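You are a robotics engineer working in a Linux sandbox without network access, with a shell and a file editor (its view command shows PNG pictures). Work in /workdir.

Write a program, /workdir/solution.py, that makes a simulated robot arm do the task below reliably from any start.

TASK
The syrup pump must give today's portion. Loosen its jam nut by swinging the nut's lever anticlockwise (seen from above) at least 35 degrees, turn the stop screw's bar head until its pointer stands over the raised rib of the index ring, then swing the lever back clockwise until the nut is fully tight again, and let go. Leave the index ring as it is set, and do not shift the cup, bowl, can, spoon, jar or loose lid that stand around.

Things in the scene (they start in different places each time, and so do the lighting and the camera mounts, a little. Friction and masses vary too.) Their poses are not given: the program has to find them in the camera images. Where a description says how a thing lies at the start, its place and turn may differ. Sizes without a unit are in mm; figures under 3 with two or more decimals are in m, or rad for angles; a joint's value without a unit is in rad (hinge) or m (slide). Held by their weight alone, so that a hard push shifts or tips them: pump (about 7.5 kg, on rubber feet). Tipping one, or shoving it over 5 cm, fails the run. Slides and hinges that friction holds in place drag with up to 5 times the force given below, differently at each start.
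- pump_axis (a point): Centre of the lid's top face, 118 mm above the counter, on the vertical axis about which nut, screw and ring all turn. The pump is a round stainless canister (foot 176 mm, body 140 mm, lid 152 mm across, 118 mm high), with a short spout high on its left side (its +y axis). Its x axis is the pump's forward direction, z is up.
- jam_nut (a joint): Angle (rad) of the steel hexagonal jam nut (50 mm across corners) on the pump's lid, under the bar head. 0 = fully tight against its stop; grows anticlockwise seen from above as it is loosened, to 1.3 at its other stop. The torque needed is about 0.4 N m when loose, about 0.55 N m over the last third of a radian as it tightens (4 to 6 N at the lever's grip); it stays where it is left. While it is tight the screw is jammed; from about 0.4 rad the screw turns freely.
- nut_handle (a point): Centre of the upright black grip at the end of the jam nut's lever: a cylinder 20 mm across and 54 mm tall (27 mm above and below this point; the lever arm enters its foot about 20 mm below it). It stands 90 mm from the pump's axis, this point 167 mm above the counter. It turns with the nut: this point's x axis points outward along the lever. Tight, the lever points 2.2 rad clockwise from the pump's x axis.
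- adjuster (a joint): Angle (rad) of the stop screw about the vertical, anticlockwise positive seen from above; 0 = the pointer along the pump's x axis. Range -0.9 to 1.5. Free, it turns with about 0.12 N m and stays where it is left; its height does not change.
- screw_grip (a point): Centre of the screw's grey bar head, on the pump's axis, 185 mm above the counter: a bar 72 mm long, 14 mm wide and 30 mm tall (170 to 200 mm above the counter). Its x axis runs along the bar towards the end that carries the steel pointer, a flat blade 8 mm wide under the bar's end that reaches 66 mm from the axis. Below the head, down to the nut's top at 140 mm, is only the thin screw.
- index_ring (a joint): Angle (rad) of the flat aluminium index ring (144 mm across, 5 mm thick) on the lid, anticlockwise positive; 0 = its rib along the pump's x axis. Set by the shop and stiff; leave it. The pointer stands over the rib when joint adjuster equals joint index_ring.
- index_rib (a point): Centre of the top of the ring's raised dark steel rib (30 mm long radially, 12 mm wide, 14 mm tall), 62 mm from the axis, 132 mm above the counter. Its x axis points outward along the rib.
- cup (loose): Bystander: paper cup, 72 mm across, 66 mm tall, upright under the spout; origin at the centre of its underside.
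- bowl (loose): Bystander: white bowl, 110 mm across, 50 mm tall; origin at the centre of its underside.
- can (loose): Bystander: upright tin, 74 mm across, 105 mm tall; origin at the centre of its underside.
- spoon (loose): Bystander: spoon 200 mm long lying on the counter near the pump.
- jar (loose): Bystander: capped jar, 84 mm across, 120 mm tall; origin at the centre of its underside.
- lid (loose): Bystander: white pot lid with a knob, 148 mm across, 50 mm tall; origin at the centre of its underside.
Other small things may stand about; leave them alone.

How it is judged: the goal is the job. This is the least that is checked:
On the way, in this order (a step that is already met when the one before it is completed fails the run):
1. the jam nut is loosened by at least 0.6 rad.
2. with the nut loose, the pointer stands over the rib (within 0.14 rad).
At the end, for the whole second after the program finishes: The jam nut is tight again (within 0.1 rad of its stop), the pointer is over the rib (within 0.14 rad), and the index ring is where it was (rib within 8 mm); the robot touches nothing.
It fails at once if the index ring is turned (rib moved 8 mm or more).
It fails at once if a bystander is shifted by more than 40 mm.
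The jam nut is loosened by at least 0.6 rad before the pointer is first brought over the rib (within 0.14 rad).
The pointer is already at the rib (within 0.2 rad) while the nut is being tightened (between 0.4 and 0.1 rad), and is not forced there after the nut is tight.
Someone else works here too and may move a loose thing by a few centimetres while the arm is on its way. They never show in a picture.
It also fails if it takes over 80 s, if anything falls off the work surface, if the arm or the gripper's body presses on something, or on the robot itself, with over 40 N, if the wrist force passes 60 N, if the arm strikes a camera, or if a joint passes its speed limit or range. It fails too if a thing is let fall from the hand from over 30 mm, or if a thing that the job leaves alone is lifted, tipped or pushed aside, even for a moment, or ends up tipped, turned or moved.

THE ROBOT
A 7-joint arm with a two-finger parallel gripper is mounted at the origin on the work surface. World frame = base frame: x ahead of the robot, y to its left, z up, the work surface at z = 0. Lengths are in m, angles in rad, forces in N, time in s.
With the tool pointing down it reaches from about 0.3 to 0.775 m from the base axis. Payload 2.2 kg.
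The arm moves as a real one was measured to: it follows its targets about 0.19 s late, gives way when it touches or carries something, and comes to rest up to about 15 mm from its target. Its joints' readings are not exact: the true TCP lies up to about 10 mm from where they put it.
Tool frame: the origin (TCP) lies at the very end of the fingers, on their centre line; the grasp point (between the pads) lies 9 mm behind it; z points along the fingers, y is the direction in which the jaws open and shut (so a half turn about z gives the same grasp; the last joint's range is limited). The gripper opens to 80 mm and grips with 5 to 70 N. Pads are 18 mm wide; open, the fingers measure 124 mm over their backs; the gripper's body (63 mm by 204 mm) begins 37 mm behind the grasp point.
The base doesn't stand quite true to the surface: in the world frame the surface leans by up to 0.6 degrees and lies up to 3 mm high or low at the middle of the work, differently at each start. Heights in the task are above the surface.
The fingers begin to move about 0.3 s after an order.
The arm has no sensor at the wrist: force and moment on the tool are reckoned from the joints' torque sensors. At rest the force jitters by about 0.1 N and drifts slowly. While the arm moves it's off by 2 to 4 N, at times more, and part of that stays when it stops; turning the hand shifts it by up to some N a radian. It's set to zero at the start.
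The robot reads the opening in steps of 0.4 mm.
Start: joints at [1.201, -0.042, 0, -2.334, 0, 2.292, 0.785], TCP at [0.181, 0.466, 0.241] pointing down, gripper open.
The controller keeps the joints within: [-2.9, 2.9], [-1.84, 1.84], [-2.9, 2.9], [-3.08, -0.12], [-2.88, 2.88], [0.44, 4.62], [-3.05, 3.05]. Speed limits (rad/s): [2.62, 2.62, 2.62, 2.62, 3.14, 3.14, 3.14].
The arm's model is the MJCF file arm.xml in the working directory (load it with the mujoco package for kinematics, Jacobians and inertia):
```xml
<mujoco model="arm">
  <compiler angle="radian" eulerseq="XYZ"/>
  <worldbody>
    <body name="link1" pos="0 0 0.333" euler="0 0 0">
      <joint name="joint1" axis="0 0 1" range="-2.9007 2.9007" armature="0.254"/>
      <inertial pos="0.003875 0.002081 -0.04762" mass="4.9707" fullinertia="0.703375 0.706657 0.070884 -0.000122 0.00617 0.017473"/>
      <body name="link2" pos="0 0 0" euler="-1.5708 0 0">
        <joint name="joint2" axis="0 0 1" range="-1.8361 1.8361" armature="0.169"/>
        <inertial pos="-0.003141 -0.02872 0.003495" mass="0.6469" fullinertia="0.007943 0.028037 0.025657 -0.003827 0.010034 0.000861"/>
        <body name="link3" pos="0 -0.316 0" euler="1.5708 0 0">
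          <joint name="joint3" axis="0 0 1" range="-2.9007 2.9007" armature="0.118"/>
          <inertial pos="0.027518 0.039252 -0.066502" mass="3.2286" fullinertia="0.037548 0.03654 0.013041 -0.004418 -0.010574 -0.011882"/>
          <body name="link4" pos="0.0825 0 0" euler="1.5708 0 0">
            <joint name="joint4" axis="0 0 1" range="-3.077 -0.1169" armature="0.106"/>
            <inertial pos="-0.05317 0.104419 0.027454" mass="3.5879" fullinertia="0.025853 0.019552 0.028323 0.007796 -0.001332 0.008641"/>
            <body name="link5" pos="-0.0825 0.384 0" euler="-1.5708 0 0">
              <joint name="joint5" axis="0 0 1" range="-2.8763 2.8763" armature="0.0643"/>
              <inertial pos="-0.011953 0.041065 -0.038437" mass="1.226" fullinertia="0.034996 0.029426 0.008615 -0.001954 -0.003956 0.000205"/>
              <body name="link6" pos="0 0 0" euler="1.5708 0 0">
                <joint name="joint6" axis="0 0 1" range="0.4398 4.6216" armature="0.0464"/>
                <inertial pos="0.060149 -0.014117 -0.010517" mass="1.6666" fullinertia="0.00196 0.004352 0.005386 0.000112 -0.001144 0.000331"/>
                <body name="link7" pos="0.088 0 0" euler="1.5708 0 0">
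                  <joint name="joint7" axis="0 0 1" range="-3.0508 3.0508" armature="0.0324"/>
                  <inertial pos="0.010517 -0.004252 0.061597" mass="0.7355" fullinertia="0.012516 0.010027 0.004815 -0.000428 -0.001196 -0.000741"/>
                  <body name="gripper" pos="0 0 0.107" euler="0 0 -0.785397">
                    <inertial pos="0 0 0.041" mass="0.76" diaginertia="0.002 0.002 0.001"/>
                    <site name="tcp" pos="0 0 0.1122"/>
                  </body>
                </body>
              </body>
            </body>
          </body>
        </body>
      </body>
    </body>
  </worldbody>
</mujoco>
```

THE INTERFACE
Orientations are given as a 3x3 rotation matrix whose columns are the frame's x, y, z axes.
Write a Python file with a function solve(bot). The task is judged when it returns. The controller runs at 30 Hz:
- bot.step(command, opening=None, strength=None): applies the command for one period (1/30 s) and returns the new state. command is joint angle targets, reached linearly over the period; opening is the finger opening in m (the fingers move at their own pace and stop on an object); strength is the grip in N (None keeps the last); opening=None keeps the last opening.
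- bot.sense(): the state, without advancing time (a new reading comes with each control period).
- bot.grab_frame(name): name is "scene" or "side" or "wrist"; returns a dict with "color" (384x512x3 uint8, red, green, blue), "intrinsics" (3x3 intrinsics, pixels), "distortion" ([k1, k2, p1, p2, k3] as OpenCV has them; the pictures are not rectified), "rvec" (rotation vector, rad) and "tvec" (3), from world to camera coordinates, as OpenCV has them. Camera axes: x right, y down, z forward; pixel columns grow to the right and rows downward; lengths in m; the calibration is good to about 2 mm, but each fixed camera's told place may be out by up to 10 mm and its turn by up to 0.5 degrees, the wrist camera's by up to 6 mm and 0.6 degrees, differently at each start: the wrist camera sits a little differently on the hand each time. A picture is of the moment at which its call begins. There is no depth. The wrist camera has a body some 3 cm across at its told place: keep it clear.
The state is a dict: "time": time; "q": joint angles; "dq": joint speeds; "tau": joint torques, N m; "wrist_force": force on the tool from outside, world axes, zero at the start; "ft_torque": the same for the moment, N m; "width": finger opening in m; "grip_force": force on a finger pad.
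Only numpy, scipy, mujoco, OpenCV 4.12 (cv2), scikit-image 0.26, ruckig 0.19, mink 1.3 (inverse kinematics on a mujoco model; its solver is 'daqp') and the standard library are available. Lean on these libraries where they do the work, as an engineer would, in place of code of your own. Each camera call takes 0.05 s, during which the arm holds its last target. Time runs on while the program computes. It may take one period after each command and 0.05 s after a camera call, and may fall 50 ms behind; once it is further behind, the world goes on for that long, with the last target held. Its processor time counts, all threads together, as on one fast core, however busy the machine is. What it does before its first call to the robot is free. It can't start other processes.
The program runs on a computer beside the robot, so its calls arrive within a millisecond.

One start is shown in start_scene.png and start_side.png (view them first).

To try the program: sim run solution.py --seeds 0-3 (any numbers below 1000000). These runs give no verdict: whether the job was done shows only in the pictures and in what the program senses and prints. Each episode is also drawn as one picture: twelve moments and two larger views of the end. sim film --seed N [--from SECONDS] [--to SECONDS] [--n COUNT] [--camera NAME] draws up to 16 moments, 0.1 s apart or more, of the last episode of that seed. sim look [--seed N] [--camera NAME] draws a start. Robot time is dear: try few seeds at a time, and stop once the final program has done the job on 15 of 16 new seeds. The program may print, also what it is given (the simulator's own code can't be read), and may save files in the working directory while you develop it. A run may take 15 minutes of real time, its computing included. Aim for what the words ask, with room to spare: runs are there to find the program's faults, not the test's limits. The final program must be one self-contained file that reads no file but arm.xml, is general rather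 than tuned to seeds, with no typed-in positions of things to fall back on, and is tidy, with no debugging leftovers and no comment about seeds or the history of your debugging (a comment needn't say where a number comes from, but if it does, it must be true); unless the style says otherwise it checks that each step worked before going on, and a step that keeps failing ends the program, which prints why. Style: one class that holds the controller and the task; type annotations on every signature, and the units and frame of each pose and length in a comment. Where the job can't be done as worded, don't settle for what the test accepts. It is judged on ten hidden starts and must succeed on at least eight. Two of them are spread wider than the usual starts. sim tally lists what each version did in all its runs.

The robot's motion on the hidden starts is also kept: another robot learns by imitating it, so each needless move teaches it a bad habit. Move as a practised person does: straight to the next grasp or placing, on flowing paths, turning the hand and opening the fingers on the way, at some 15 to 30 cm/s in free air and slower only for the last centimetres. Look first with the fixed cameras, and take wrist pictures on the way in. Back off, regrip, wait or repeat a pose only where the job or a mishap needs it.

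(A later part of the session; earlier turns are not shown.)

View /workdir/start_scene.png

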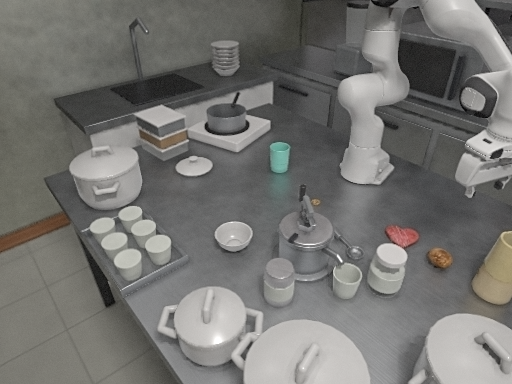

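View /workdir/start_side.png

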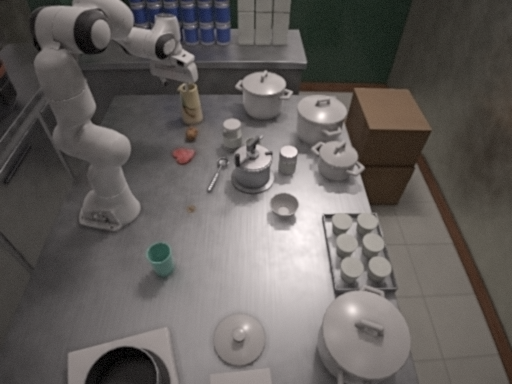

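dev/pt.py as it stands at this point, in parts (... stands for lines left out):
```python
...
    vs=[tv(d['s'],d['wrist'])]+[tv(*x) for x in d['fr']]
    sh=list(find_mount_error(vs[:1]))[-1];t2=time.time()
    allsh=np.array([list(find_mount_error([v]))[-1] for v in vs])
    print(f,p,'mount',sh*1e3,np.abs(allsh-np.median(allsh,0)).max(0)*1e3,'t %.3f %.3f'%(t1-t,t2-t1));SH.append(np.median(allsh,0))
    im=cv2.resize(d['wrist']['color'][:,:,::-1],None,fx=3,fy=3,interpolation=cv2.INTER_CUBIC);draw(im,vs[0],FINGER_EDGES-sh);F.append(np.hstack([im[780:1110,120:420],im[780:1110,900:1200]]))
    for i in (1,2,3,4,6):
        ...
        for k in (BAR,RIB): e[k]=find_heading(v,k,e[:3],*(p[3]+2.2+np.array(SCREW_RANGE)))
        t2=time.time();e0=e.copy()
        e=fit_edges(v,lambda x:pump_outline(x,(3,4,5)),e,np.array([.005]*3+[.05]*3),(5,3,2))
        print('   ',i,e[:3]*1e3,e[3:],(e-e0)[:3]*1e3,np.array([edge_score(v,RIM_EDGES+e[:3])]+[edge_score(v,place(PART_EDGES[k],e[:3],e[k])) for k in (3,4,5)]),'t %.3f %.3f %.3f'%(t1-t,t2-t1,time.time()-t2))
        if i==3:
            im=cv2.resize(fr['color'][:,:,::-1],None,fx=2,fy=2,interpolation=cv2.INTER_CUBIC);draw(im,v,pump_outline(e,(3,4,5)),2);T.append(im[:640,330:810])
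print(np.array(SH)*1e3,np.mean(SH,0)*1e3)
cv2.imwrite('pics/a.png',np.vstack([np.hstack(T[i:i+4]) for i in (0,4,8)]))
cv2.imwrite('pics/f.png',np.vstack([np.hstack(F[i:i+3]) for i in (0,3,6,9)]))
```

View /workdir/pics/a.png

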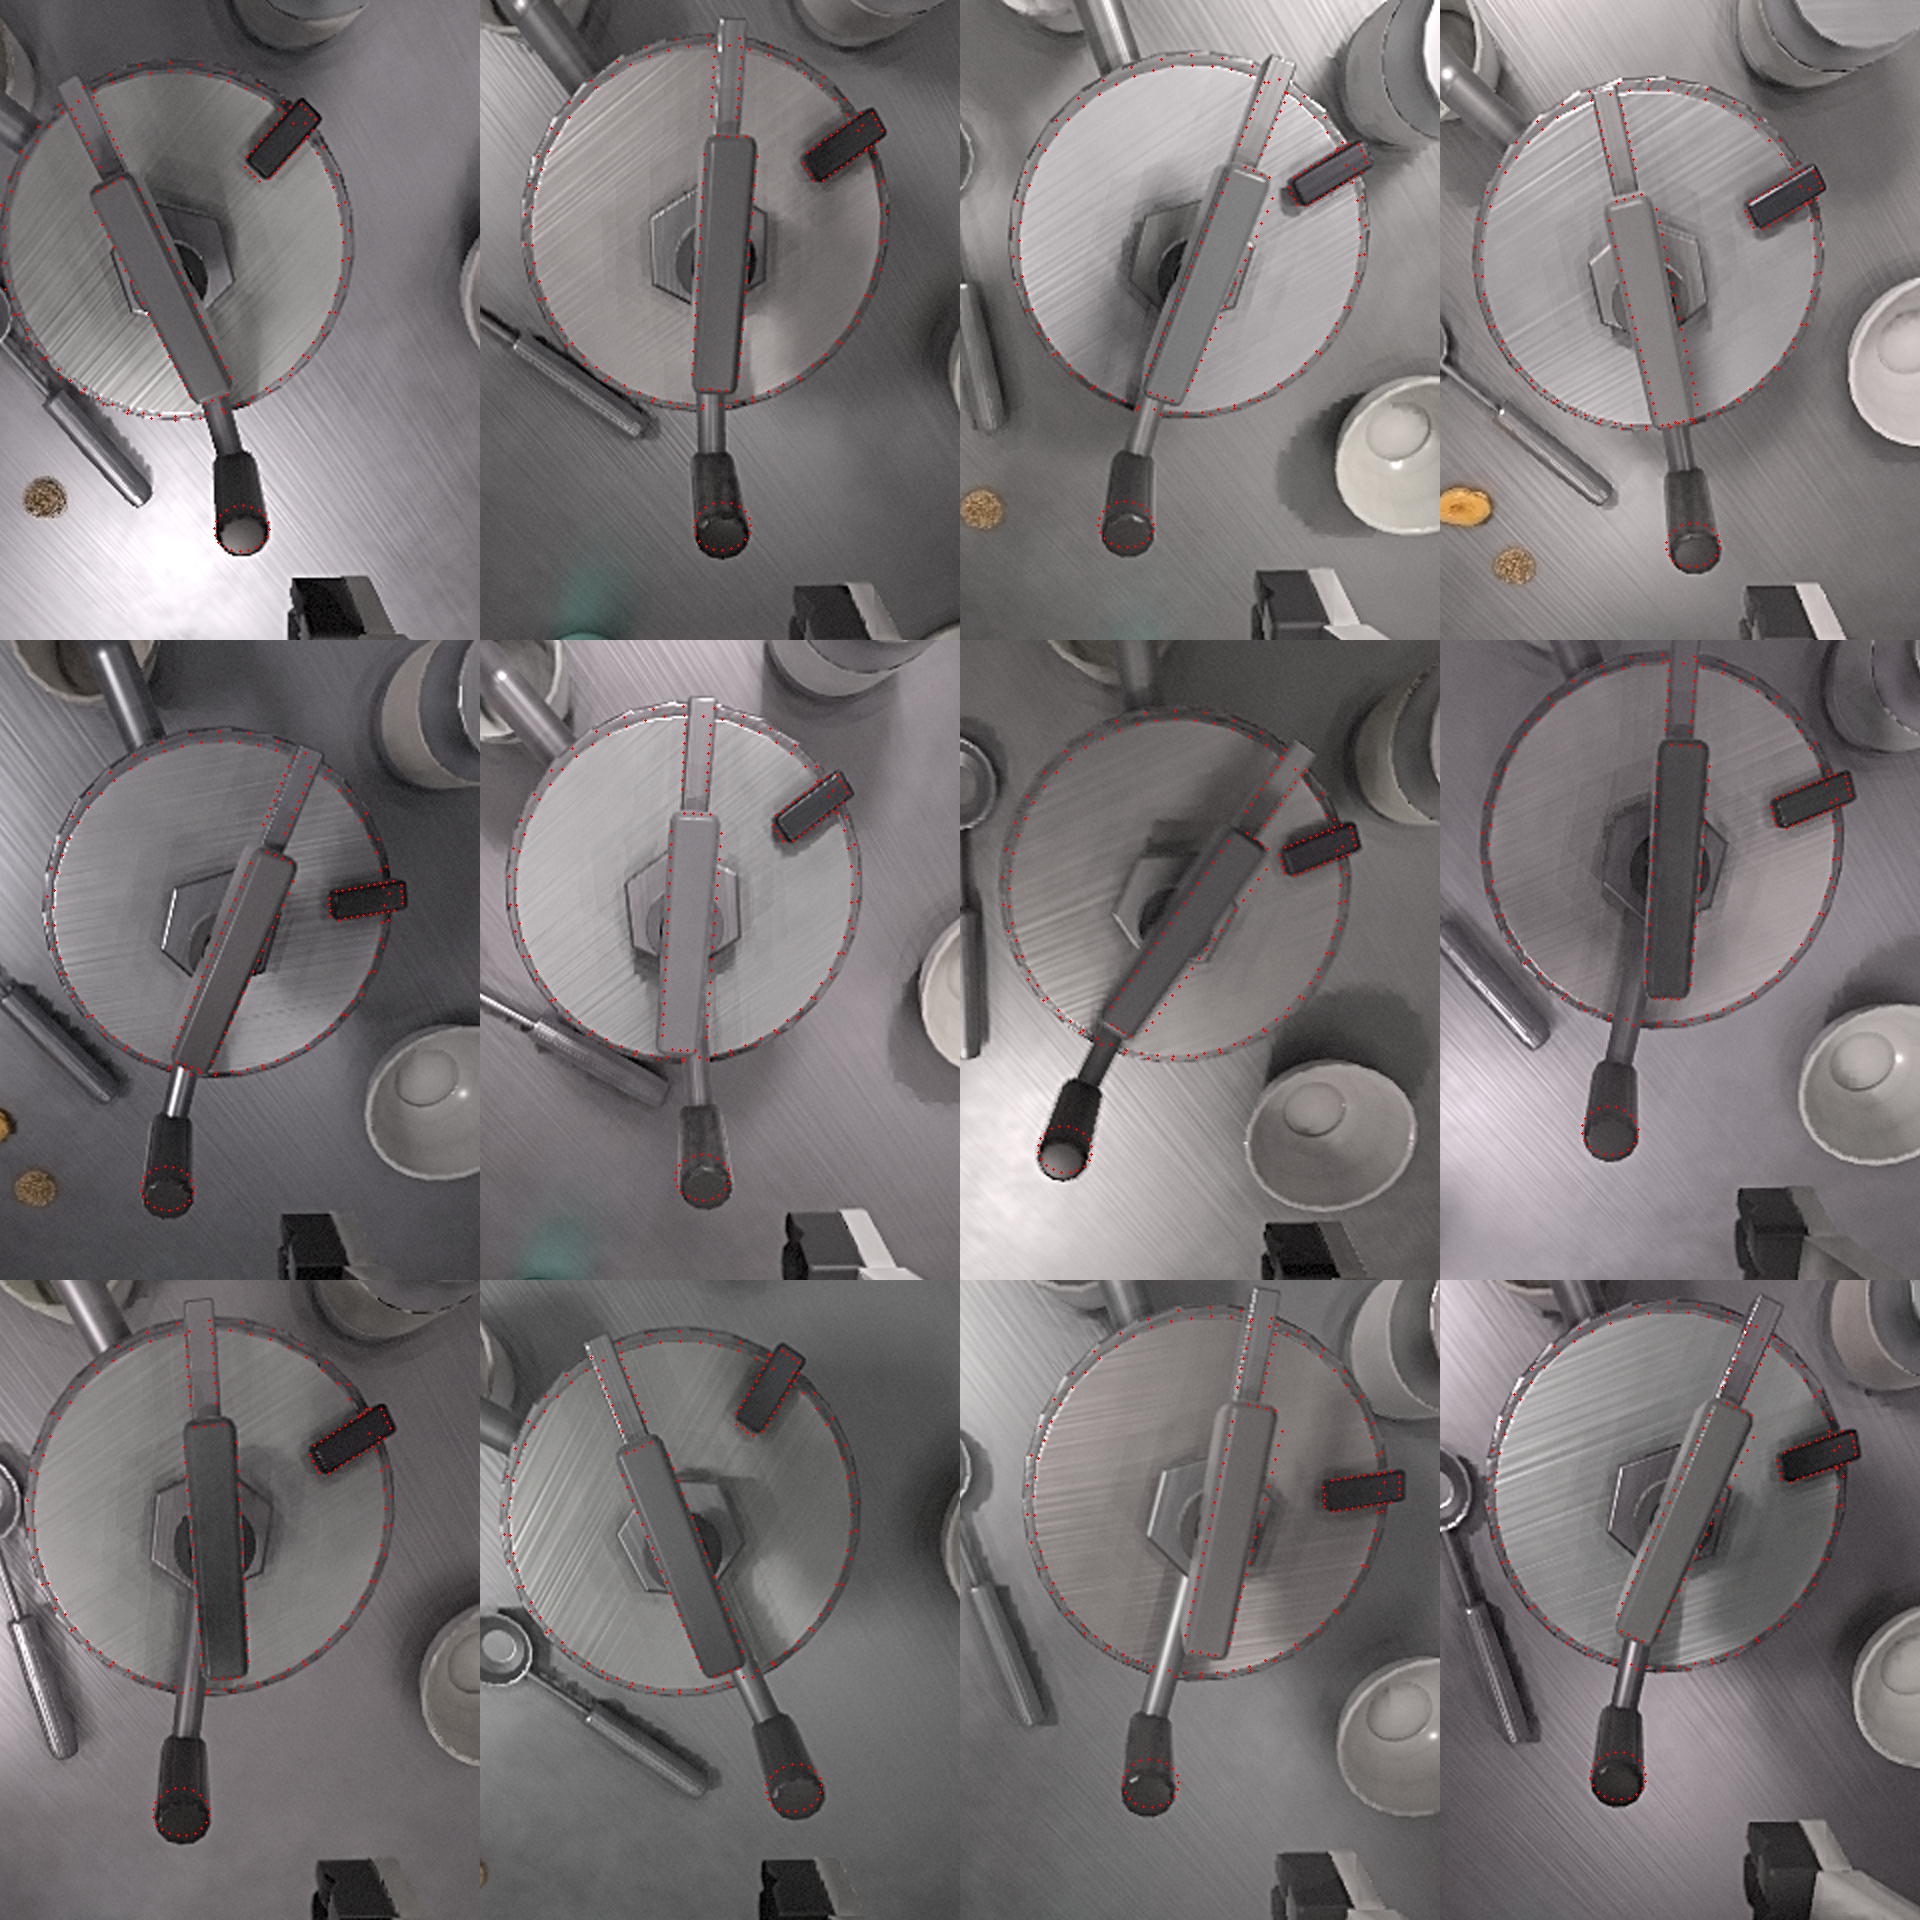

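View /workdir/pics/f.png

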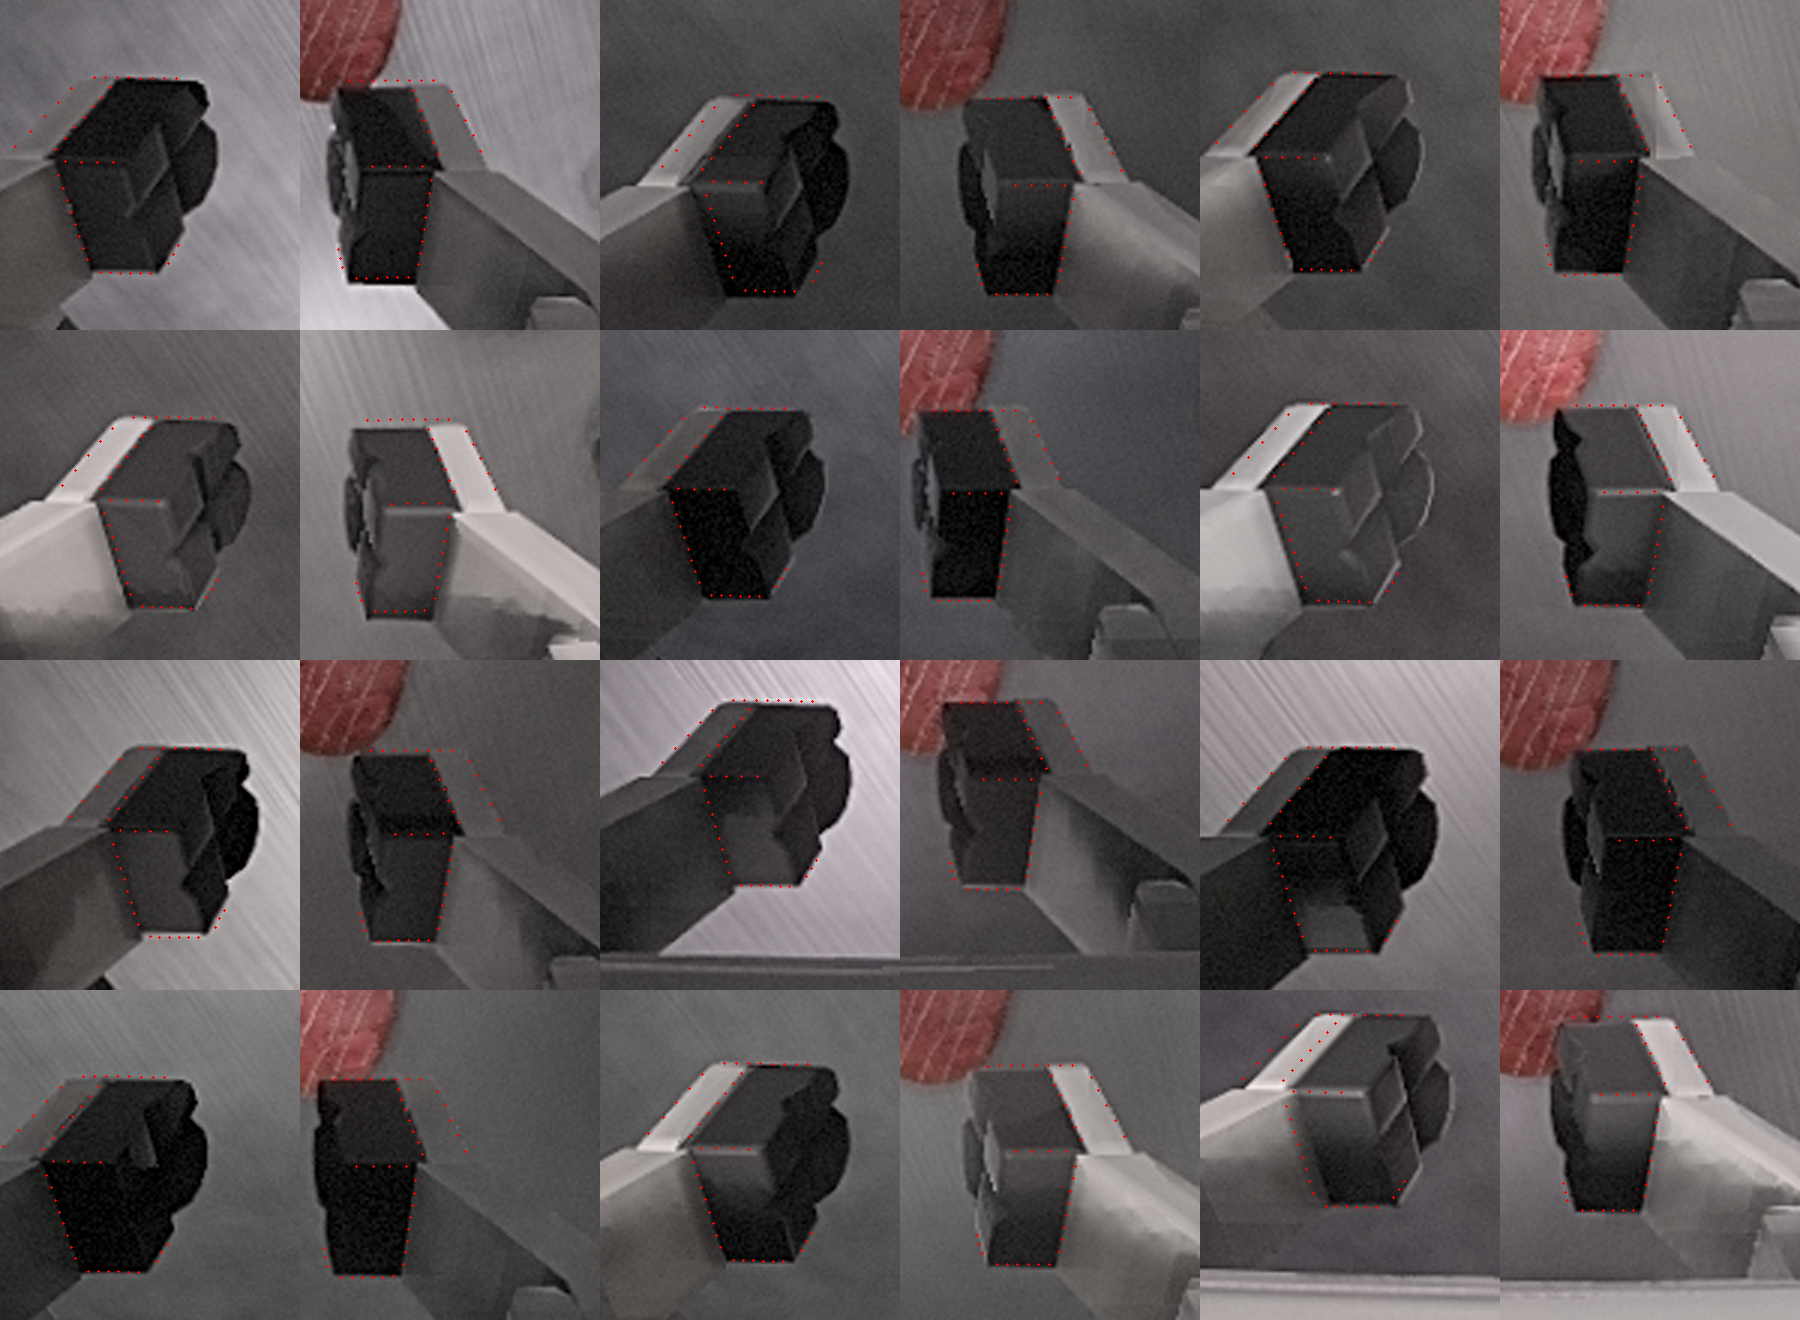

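```bash
cd /workdir; python - <<'E'
s=open('solution.py').read()
def rep(a,b):
    global s
    assert s.count(a)==1,a
    s=s.replace(a,b)
rep('''A "pump" is [x, y, z (m, world: the part frames' origin), lever, bar, rib heading (rad, world)].''',
'''A "pump" is [x, y, z (m, world) of the lid's centre, headings of the lever, the bar and the rib
(rad, world), lean of the axis towards x and towards y (rad, world)].''')
rep("PERIOD = 1 / 30 ","LEAN = slice(6, 8)         # and its lean\nPERIOD = 1 / 30 ")
rep("LEVER_RADIUS = 0.090\n","LID_HEIGHT = 0.118\nLEVER_RADIUS = 0.090\n")
a=s.index('def place(');b=s.index('def line(')
s=s[:a]+'''def place(points: Array, pump: Array, heading: Array | float) -> Array:
    """Points (m, part frame) in the world, for one heading (rad) or a leading axis of many."""
    heading = np.reshape(heading, np.shape(heading) + (1,) * (points.ndim - 1))
    c, s = np.cos(heading), np.sin(heading)
    x, y = c * points[..., 0] - s * points[..., 1], s * points[..., 0] + c * points[..., 1]
    z = points[..., 2] - LID_HEIGHT
    lean_x, lean_y = pump[LEAN]
    return np.stack([x + lean_x * z, y + lean_y * z, z - lean_x * x - lean_y * y], -1) + pump[:3]


'''+s[b:]
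rep("    LEVER: circle(LEVER_RADIUS, GRIP_RADIUS, 0.193, 20),","""    LEVER: mirrored(circle(LEVER_RADIUS, GRIP_RADIUS, 0.193, 24)[:7],
                    line((LEVER_RADIUS, GRIP_RADIUS, 0.145), (LEVER_RADIUS, GRIP_RADIUS, 0.190), 8)),""")
a=s.index('# Outline of the fully');b=s.index('def make_view')
s=s[:a]+'''# Outline of the fully open fingertips (m, tool frame), as measured in wrist pictures.
FINGER_EDGES = 1e-3 * mirrored(
    line((7.5, 41.5, -2), (7.5, 54, -2), 8),
    line((7.5, 49.9, -3), (7.5, 49.9, -16), 7),
    line((7.5, 54.8, -3), (7.5, 55, -16), 5),
    line((7.5, 41, -16.9), (7.5, 48.5, -16.9), 4),
    line((6.3, 48.9, -16.9), (-8.7, 48.9, -16.9), 8),
    line((-9.9, 41, -16.9), (-9.9, 48.5, -16.9), 6),
    line((-9.9, 40.2, -12), (-9.9, 40.2, -16), 3))


'''+s[b:]
rep("def dark_score(view: View, part: int, origin: Array,","def dark_score(view: View, part: int, pump: Array,")
rep("place(core, origin, headings)","place(core, pump, headings)")
rep('''    return np.concatenate([RIM_EDGES + pump[:3]]
                          + [place(PART_EDGES[part], pump[:3], pump[part]) for part in parts])''',
'''    return np.concatenate([place(RIM_EDGES, pump, 0.0)]
                          + [place(PART_EDGES[part], pump, pump[part]) for part in parts])''')
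rep("origins, dark = [],","seen, dark = [],")
rep("origins.append(np.array([xs[left + j], ys[top + i], 0.0]))","seen.append(np.r_[xs[left + j], ys[top + i], LID_HEIGHT, np.zeros(5)])")
rep("part, origins[-1], headings","part, seen[-1], headings")
rep("best, pump = score, np.array([*np.mean(origins, 0), lever, rib, rib])","best, pump = score, np.mean(seen, 0) + [0, 0, 0, lever, rib, rib, 0, 0]")
a=s.index('def find_mount_error')
s=s[:a]+'''def find_mount_error(view: View) -> tuple[Array, float]:
    """The wrist camera's error from the open fingers in a view (tool frame), and the fit's score.

    The error is [shift (m), turn (rotation vector, rad)] in the tool frame, true less told.
    """
    def outline(error: Array) -> Array:
        turn = cv2.Rodrigues(error[3:])[0]
        return (FINGER_EDGES - view["eye"] - error[:3]) @ turn + view["eye"]

    span = np.arange(-0.007, 0.0071, 0.001)
    shifts = np.stack(np.meshgrid(span, span, span[1::2]), -1).reshape(-1, 3)
    pixels = project(view, FINGER_EDGES.mean(1) - shifts[:, None])
    scores = edge_strength(view, pixels, stroke_pixels(view, FINGER_EDGES)[1]).mean(-1)
    error = fit_edges(view, outline, np.r_[shifts[scores.argmax()], 0, 0, 0],
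                      np.repeat([0.004, 0.003], 3), (4, 3, 2))
    return error, float(edge_score(view, outline(error)))


def find_lid(view: View, centre: Array) -> Array:
    """The lid's centre (m, world) in a wrist picture, sought within 7 cm of a guess."""
    span = np.arange(-0.150, 0.1501, 0.002)
    evidence = circle_map(view, centre[0] + span, centre[1] + span, centre[2] + 0.003, 0.074)
    column, row = cv2.minMaxLoc(evidence[40:-40, 40:-40])[3]
    centre = centre + [span[column + 40], span[row + 40], 0.0]
    # Slide along the line of sight, which changes only the rim's size, and a little across it.
    sight = centre - view["eye"]
    near = np.arange(-0.003, 0.0031, 0.0015)
    across = np.stack(np.meshgrid(near, near, [0.0]), -1).reshape(-1, 1, 3)
    along = np.arange(-0.018, 0.0181, 0.003)[:, None] * sight / sight[2]
    centres = centre + (across + along).reshape(-1, 3)
    rim = RIM_EDGES - [0, 0, LID_HEIGHT]
    pixels = project(view, rim.mean(1) + centres[:, None])
    return centres[edge_strength(view, pixels, stroke_pixels(view, rim + centre)[1]).mean(-1).argmax()]


def find_part(view: View, part: int, pump: Array, low: float, high: float) -> Array:
    """The pump with a part at the heading (rad, world, within bounds) that best fits a wrist view.

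    The bar stands highest over the lid, so it also tells the lean across its length.
    """
    headings = np.arange(low, high, 0.02)
    leans = np.arange(-0.03, 0.031, 0.01) if part == BAR else np.zeros(1)
    edges = PART_EDGES[part]
    sideways = (edges[..., 2:] - LID_HEIGHT) * [0, 1, 0]
    scores = np.array([edge_score(view, place(edges + lean * sideways, pump, headings))
                       for lean in leans])
    if part in DARK_CORES:
        scores = scores + dark_score(view, part, pump, headings)
    row, column = np.unravel_index(gaussian_filter1d(scores, 0.8).argmax(), scores.shape)
    found = pump.copy()
    found[part] = headings[column]
    found[LEAN] += leans[row] * np.array([-np.sin(found[part]), np.cos(found[part])])
    return found


def fit_pump(view: View, pump: Array, parts: tuple[int, ...]) -> tuple[Array, dict[int, float]]:
    """The pump fitted to a wrist view by its rim and parts, and how well (0 to 1) each part fits."""
    spread = np.array([0.004, 0.004, 0.003, 0.05, 0.05, 0.05, 0.008, 0.008])
    found = fit_edges(view, lambda trial: pump_outline(trial, parts), pump, spread, (6, 4, 3, 2))
    rim = edge_score(view, place(RIM_EDGES, found, 0.0))
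    return found, {part: float(min(rim, edge_score(view, place(PART_EDGES[part], found, found[part]))))
                   for part in parts}
'''
open('solution.py','w').write(s)
E
cat > dev/pt.py <<'E'
import pickle,glob,cv2,numpy as np,sys,time
sys.path[:0]=['dev','.'];from hover import fk
from solution import *
np.set_printoptions(precision=3,suppress=True,linewidth=200)
cv2.setNumThreads(1)
def draw(img,v,S,k=3):
    for p in project(v,S.mean(1)): cv2.circle(img,tuple(((p+.5)*k-.5).round().astype(int).tolist()),1,(0,0,255),-1)
T=[];F=[];SH=[]
for f in sorted(glob.glob('data/hov*')):
    d=pickle.load(open(f,'rb'));t=time.time()
    p=find_pump([make_view(d[n]) for n in ('scene','side')]);t1=time.time()
    def tv(s,fr):
        v=make_view(fr);P,R=fk(s['q']);v['eye']=R.T@(v['eye']-P);v['turn']=R.T@v['turn'];return v
    vs=[tv(d['s'],d['wrist'])]+[tv(*x) for x in d['fr']]
    sh,sc=find_mount_error(vs[0]);t2=time.time()
    allsh=np.array([find_mount_error(v)[0] for v in vs])
    print(f,p[:6],'mount',sh*1e3,'%.2f'%sc,np.abs(allsh-np.median(allsh,0)).max(0)[:3]*1e3,'t %.3f %.3f'%(t1-t,t2-t1));SH.append(np.median(allsh,0))
    for i in (2,3,4,5,6):
        s,fr=d['fr'][i];t=time.time();v=make_view(fr);R=fk(s['q'])[1];v['eye']=v['eye']+R@sh[:3];v['turn']=cv2.Rodrigues(R@sh[3:])[0]@v['turn']
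        e=p.copy();e[:3]=find_lid(v,p[:3]);e,_=fit_pump(v,e,());e[LEAN]=0;t1=time.time()
        for k in (BAR,RIB): e=find_part(v,k,e,*(p[3]+2.2+np.array(SCREW_RANGE)))
        e=find_part(v,LEVER,e,p[3]-.5,p[3]+.5)
        t2=time.time();e0=e.copy()
        e,sc=fit_pump(v,e,(3,4,5))
        print('   ',i,e[:3]*1e3,e[3:],place(np.array([[.09,0,.17],[0,0,.185]]),e,e[3]).ravel().round(4)*1e3,np.array(list(sc.values())),'t %.3f %.3f %.3f'%(t1-t,t2-t1,time.time()-t2))
        if i==3:
            im=cv2.resize(fr['color'][:,:,::-1],None,fx=2,fy=2,interpolation=cv2.INTER_CUBIC);draw(im,v,pump_outline(e,(3,4,5)),2);T.append(im[:640,330:810])
print(np.array(SH)*1e3,np.mean(SH,0)*1e3)
cv2.imwrite('pics/a.png',np.vstack([np.hstack(T[i:i+4]) for i in (0,4,8)]))
E
OMP_NUM_THREADS=1 python dev/pt.py
```

View /workdir/pics/a.png

```text
data/hov_0.468_0.099.pkl [ 0.468  0.1    0.118 -1.942  0.218  0.218] mount [ 0.844  2.127  0.65   0.019  0.196 -0.001] 0.76 [0.618 0.166 0.607] t 0.147 0.039
    2 [463.15   93.984 112.772] [-1.913  1.397  0.213 -0.017 -0.002] [432.1   9.1 164.1 462.   93.8 179.8] [0.599 0.599 0.599] t 0.031 0.014 0.008
    3 [461.991  95.993 114.688] [-1.91   1.387  0.201 -0.007  0.002] [431.7  11.2 166.7 461.5  96.1 181.7] [0.533 0.533 0.533] t 0.031 0.014 0.008
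    4 [462.321  96.241 115.149] [-1.907  1.423  0.208 -0.024  0.009] [431.4  11.8 167.2 460.7  96.9 182.1] [0.501 0.501 0.501] t 0.031 0.014 0.008
    5 [463.257  98.247 117.736] [-1.912  1.381  0.11  -0.026  0.012] [431.8  14.  169.9 461.5  99.  184.7] [0.334 0.334 0.122] t 0.030 0.014 0.008
    6 [463.221  96.326 118.605] [-1.913  1.378  0.221 -0.024  0.005] [431.8  11.8 170.3 461.6  96.6 185.6] [0.556 0.573 0.573] t 0.030 0.013 0.007
data/hov_0.471_-0.012.pkl [ 0.474 -0.008  0.118 -2.182 -0.022 -0.022] mount [ 2.626 -2.404  1.956 -2.707  0.163  2.695] 0.88 [0.051 0.033 0.05 ] t 0.141 0.037
    2 [481.156 -13.037 116.139] [-2.178  0.892  0.021  0.    -0.002] [429.9 -87.1 168.  481.2 -13.2 183.1] [0.603 0.556 0.545] t 0.031 0.014 0.008
    3 [480.025 -12.166 116.273] [-2.166  0.894 -0.012 -0.001 -0.001] [429.5 -86.7 168.2 480.  -12.2 183.3] [0.613 0.613 0.613] t 0.031 0.013 0.008
    4 [479.658 -11.876 116.107] [-2.153  0.891 -0.013 -0.002  0.005] [430.1 -86.8 168.4 479.5 -11.5 183.1] [0.491 0.583 0.583] t 0.030 0.015 0.008
    5 [479.305 -10.66  116.193] [-2.168  0.901 -0.077 -0.003  0.005] [428.5 -84.8 168.4 479.1 -10.4 183.2] [0.391 0.365 0.198] t 0.030 0.014 0.008
    6 [479.152 -13.179 117.228] [-2.172  0.898 -0.015 -0.003 -0.001] [428.1 -87.5 169.  479.  -13.2 184.2] [0.508 0.672 0.548] t 0.030 0.014 0.008
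data/hov_0.489_0.093.pkl [ 0.494  0.094  0.118 -2.582 -0.142 -0.142] mount [-0.28   1.377  1.167 -0.637  0.188  0.371] 0.83 [0.037 0.059 0.097] t 0.139 0.029
    2 [501.716  76.456 115.336] [-2.484  0.587 -0.097 -0.001  0.003] [430.5  21.6 167.5 501.7  76.7 182.3] [0.632 0.538 0.588] t 0.031 0.014 0.008
    3 [500.349  77.303 114.68 ] [-2.468  0.591 -0.084 -0.013  0.006] [429.3  21.5 166.1 499.5  77.7 181.7] [0.525 0.596 0.596] t 0.029 0.014 0.008
    4 [499.742  77.895 114.923] [-2.457  0.604 -0.085 -0.012  0.006] [429.4  21.3 166.4 498.9  78.3 181.9] [0.501 0.594 0.594] t 0.031 0.015 0.008
    5 [499.289  79.919 115.3  ] [-2.454  0.639 -0.085 -0.008  0.005] [429.3  23.1 167.  498.7  80.2 182.3] [0.414 0.345 0.414] t 0.031 0.016 0.008
    6 [499.859  76.534 116.852] [-2.459  0.558 -0.086 -0.01   0.002] [429.5  19.9 168.3 499.2  76.7 183.9] [0.348 0.475 0.562] t 0.031 0.014 0.008
data/hov_0.495_0.159.pkl [ 0.498  0.16   0.118 -2.022 -0.062 -0.062] mount [ 4.208 -0.992 -0.598  2.373 -0.    -2.723] 0.80 [0.152 0.208 0.189] t 0.143 0.029
    2 [496.589 143.74  114.036] [-2.005  1.141 -0.109 -0.016  0.005] [457.9  62.3 165.9 495.5 144.1 181. ] [0.353 0.449 0.609] t 0.030 0.015 0.008
    3 [494.948 144.625 114.395] [-1.998  1.171 -0.099 -0.02   0.003] [456.6  62.8 165.9 493.6 144.8 181.4] [0.577 0.577 0.577] t 0.030 0.014 0.008
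    4 [494.487 145.048 113.879] [-2.002  1.165 -0.103 -0.02   0.   ] [455.8  63.3 165.2 493.2 145.1 180.9] [0.561 0.561 0.561] t 0.029 0.013 0.008
    5 [494.089 146.932 114.876] [-1.996  1.162 -0.12  -0.018  0.001] [456.   65.  166.3 492.9 147.  181.9] [0.411 0.411 0.411] t 0.029 0.013 0.008
    6 [493.819 144.278 115.699] [-2.006  1.197 -0.096 -0.019  0.001] [454.9  62.7 167.1 492.5 144.4 182.7] [0.226 0.54  0.595] t 0.030 0.015 0.008
data/hov_0.501_0.129.pkl [ 0.502  0.13   0.118 -2.422 -0.502 -0.502] mount [ 3.745  3.394 -3.001 -3.251  0.421  3.112] 0.77 [0.1   0.059 0.084] t 0.141 0.026
    2 [507.127 105.459 116.381] [-2.448  0.504 -0.461 -0.001 -0.019] [437.9  46.9 167.2 507.  104.2 183.4] [0.619 0.535 0.507] t 0.029 0.014 0.008
    3 [506.179 106.257 115.304] [-2.438  0.553 -0.459 -0.007 -0.004] [437.2  47.8 166.6 505.7 106.  182.3] [0.631 0.575 0.631] t 0.030 0.014 0.008
    4 [505.802 106.592 115.658] [-2.446  0.571 -0.459 -0.008  0.   ] [436.3  48.9 167.1 505.3 106.6 182.7] [0.512 0.592 0.592] t 0.029 0.015 0.007
    5 [505.455 108.533 116.622] [-2.417  0.565 -0.461 -0.01  -0.003] [437.5  48.8 167.8 504.8 108.4 183.6] [0.366 0.44  0.44 ] t 0.030 0.015 0.008
    6 [505.211 105.55  117.17 ] [-2.443  0.565 -0.467 -0.003 -0.002] [436.2  47.6 168.9 505.  105.4 184.2] [0.394 0.637 0.542] t 0.030 0.013 0.008
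data/hov_0.516_-0.021.pkl [ 0.516 -0.016  0.118 -2.102  0.018  0.018] mount [-1.274 -0.77   2.346 -1.644  0.26   1.122] 0.80 [0.13  0.154 0.194] t 0.139 0.026
    2 [510.234 -28.454 109.837] [-2.117  0.867  0.003 -0.002  0.002] [ 463.4 -105.2  161.9  510.1  -28.3  176.8] [0.373 0.499 0.643] t 0.030 0.014 0.007
    3 [508.977 -27.353 110.145] [-2.134  0.876  0.025 -0.017  0.005] [ 460.  -103.2  161.7  507.8  -27.   177.1] [0.365 0.623 0.623] t 0.029 0.013 0.007
    4 [508.474 -26.893 109.819] [-2.125  0.909  0.023 -0.009  0.001] [ 460.6 -103.3  161.5  507.9  -26.8  176.8] [0.406 0.588 0.635] t 0.029 0.013 0.008
    5 [508.115 -25.022 110.572] [-2.107  0.871 -0.034 -0.018  0.012] [ 461.2 -101.8  162.7  506.9  -24.2  177.6] [0.436 0.422 0.342] t 0.030 0.014 0.007
    6 [508.075 -27.851 111.911] [-2.111  0.885  0.006 -0.016  0.008] [ 461.  -104.6  163.8  507.   -27.3  178.9] [0.396 0.539 0.571] t 0.030 0.013 0.008
data/hov_0.525_0.042.pkl [ 0.524  0.042  0.118 -2.662 -0.222 -0.222] mount [ 5.174 -1.732 -2.432  0.88  -0.485 -1.003] 0.77 [0.404 0.187 0.528] t 0.141 0.027
    2 [524.651  33.085 115.22 ] [-2.677  0.307 -0.229 -0.008  0.02 ] [443.8  -6.2 167.4 524.1  34.4 182.2] [0.451 0.428 0.451] t 0.030 0.013 0.007
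    3 [522.726  35.114 112.648] [-2.659  0.301 -0.25  -0.011  0.015] [442.4  -5.9 164.4 522.   36.1 179.6] [0.45 0.45 0.45] t 0.029 0.013 0.007
    4 [522.953  36.387 110.03 ] [-2.663  0.327 -0.264 -0.01   0.023] [442.6  -3.9 162.2 522.3  37.9 177. ] [0.492 0.492 0.492] t 0.029 0.013 0.007
    5 [522.011  36.864 113.569] [-2.668  0.294 -0.239 -0.014  0.023] [441.2  -2.9 165.4 521.1  38.4 180.6] [0.339 0.339 0.339] t 0.030 0.013 0.007
    6 [522.309  34.568 113.048] [-2.667  0.265 -0.276 -0.01   0.031] [441.7  -4.9 165.5 521.7  36.6 180. ] [0.532 0.532 0.532] t 0.030 0.013 0.007
data/hov_0.540_0.078.pkl [ 0.54   0.08   0.118 -2.422 -0.222 -0.222] mount [-0.616 -0.579 -5.635 -2.757  0.294  2.56 ] 0.85 [0.257 0.199 0.375] t 0.139 0.027
    2 [550.771  75.291 117.76 ] [-2.436  0.881 -0.247 -0.004  0.004] [482.   17.2 169.7 550.5  75.6 184.8] [0.59 0.59 0.59] t 0.030 0.013 0.008
    3 [549.558  76.561 117.516] [-2.43   0.887 -0.255 -0.004  0.002] [481.2  17.9 169.4 549.3  76.7 184.5] [0.639 0.639 0.639] t 0.030 0.013 0.007
    4 [549.002  76.815 117.513] [-2.422  0.893 -0.256 -0.006  0.007] [481.   17.8 169.5 548.6  77.3 184.5] [0.546 0.546 0.546] t 0.028 0.014 0.008
    5 [548.535  78.75  117.554] [-2.413  0.922 -0.259 -0.011  0.01 ] [480.8  19.3 169.4 547.8  79.4 184.6] [0.373 0.373 0.373] t 0.029 0.014 0.008
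    6 [548.819  75.377 118.353] [-2.423  0.884 -0.25  -0.011  0.003] [480.5  16.2 169.8 548.1  75.6 185.4] [0.511 0.644 0.512] t 0.029 0.014 0.008
data/hov_0.549_0.039.pkl [ 0.55   0.04   0.118 -2.382  0.058  0.058] mount [-0.46  -2.138  4.062 -2.199 -0.057  1.974] 0.83 [0.052 0.065 0.063] t 0.139 0.030
    2 [547.442  34.268 116.276] [-2.329  1.015 -0.072 -0.004 -0.003] [485.4 -31.2 167.9 547.2  34.1 183.3] [0.558 0.558 0.558] t 0.030 0.014 0.008
    3 [546.248  35.158 116.383] [-2.327  1.004 -0.069 -0.002  0.002] [484.4 -30.2 168.3 546.1  35.3 183.4] [0.56 0.56 0.56] t 0.030 0.013 0.007
    4 [545.685  35.444 116.58 ] [-2.319  1.017 -0.072 -0.005  0.008] [484.2 -30.1 168.8 545.3  36.  183.6] [0.584 0.584 0.584] t 0.030 0.014 0.008
    5 [545.008  36.786 117.173] [-2.316  1.018 -0.063 -0.001  0.011] [483.9 -28.8 169.8 545.   37.5 184.2] [0.381 0.381 0.381] t 0.031 0.015 0.008
    6 [544.908  34.987 117.918] [-2.307  1.025 -0.074 -0.002  0.001] [484.4 -31.7 169.9 544.7  35.1 184.9] [0.41  0.603 0.599] t 0.030 0.014 0.008
data/hov_0.567_0.135.pkl [ 0.57   0.136  0.118 -1.742  0.338  0.338] mount [ 2.221  3.82   0.71  -2.481  0.302  2.322] 0.85 [0.087 0.042 0.103] t 0.140 0.026
    2 [566.963 124.09  113.428] [-1.747  1.313  0.42  -0.003 -0.004] [551.1  35.3 165.  566.8 123.8 180.4] [0.606 0.606 0.536] t 0.029 0.015 0.008
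    3 [565.884 125.088 113.396] [-1.749  1.317  0.387 -0.006 -0.   ] [549.6  36.5 165.3 565.5 125.1 180.4] [0.527 0.527 0.527] t 0.031 0.013 0.007
    4 [565.186 125.22  113.285] [-1.741  1.328  0.388 -0.006  0.001] [549.6  36.5 165.2 564.8 125.3 180.3] [0.546 0.546 0.529] t 0.030 0.014 0.008
    5 [562.587 124.29  113.373] [-1.748  1.372  0.34   0.028 -0.005] [548.2  35.4 165.4 564.5 124.  180.4] [0.327 0.327 0.101] t 0.031 0.013 0.008
    6 [566.056 124.175 117.455] [-1.754  1.331  0.405 -0.016  0.003] [548.9  35.9 169.5 565.  124.4 184.5] [0.418 0.531 0.531] t 0.030 0.014 0.007
data/hov_0.579_0.087.pkl [ 0.582  0.09   0.118 -2.462 -0.462 -0.462] mount [-0.225 -2.48   1.271  0.945  0.381 -0.351] 0.84 [0.546 0.328 0.66 ] t 0.139 0.027
    2 [589.452  76.073 115.546] [-2.441  0.789 -0.465 -0.013  0.01 ] [520.   18.6 167.2 588.6  76.7 182.5] [0.489 0.384 0.489] t 0.030 0.014 0.007
    3 [589.85   76.647 112.176] [-2.464  0.778 -0.48  -0.009  0.003] [519.3  20.4 163.7 589.2  76.9 179.2] [0.509 0.509 0.509] t 0.031 0.014 0.007
    4 [589.12   77.232 112.456] [-2.471  0.776 -0.48  -0.011  0.011] [518.   21.8 164.3 588.4  77.9 179.5] [0.382 0.465 0.465] t 0.030 0.015 0.009
    5 [588.437  78.825 113.632] [-2.442  0.791 -0.479 -0.01   0.01 ] [519.1  21.4 165.5 587.8  79.5 180.6] [0.303 0.303 0.303] t 0.030 0.014 0.008
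    6 [587.506  76.109 116.38 ] [-2.444  0.773 -0.459 -0.009  0.005] [518.1  18.5 168.  586.9  76.4 183.4] [0.383 0.545 0.545] t 0.030 0.014 0.008
data/hov_0.585_0.072.pkl [ 0.586  0.072  0.118 -2.422 -0.262 -0.262] mount [-4.398 -1.607 -3.349  1.376  0.492 -1.368] 0.85 [0.133 0.042 0.068] t 0.142 0.028
    2 [589.22   64.603 114.03 ] [-2.414  0.569 -0.306 -0.011  0.003] [521.5   4.9 165.5 588.5  64.8 181. ] [0.595 0.462 0.595] t 0.030 0.013 0.008
    3 [588.658  65.664 113.505] [-2.406  0.491 -0.313 -0.009  0.018] [521.5   6.2 166.  588.   66.8 180.5] [0.586 0.586 0.586] t 0.030 0.014 0.008
    4 [588.26   65.515 114.418] [-2.414  0.545 -0.306 -0.006  0.01 ] [520.8   6.1 166.6 587.9  66.2 181.4] [0.563 0.563 0.563] t 0.030 0.015 0.007
    5 [586.932  67.566 117.075] [-2.415  0.503 -0.304  0.005 -0.015] [519.9   7.  168.5 587.2  66.5 184.1] [0.325 0.325 0.325] t 0.030 0.014 0.008
    6 [587.328  65.153 114.88 ] [-2.399  0.508 -0.316 -0.003  0.004] [520.9   4.5 166.9 587.1  65.4 181.9] [0.345 0.525 0.595] t 0.031 0.014 0.007
[[ 1.007  2.047  1.184  2.043  0.167 -2.53 ]
 [ 2.622 -2.371  1.906 -2.519  0.205  2.555]
 [-0.295  1.351  1.265 -0.614 -0.089  0.224]
 [ 4.121 -0.784 -0.788  1.6    0.114 -1.451]
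 [ 3.645  3.389 -2.917 -2.921  0.353  2.526]
 [-1.144 -0.623  2.463 -1.723 -0.209  1.518]
 [ 5.233 -1.789 -2.563  1.61  -0.185 -1.633]
 [-0.691 -0.438 -5.325 -2.597  0.077  2.695]
 [-0.503 -2.133  4.085 -2.455  0.042  1.937]
 [ 2.225  3.806  0.723 -2.236  0.344  2.313]
 [-0.09  -2.519  1.262  1.512  0.262 -1.673]
 [-4.284 -1.618 -3.363  1.51   0.402 -1.797]] [ 0.987 -0.14  -0.172 -0.566  0.124  0.39 ]
```

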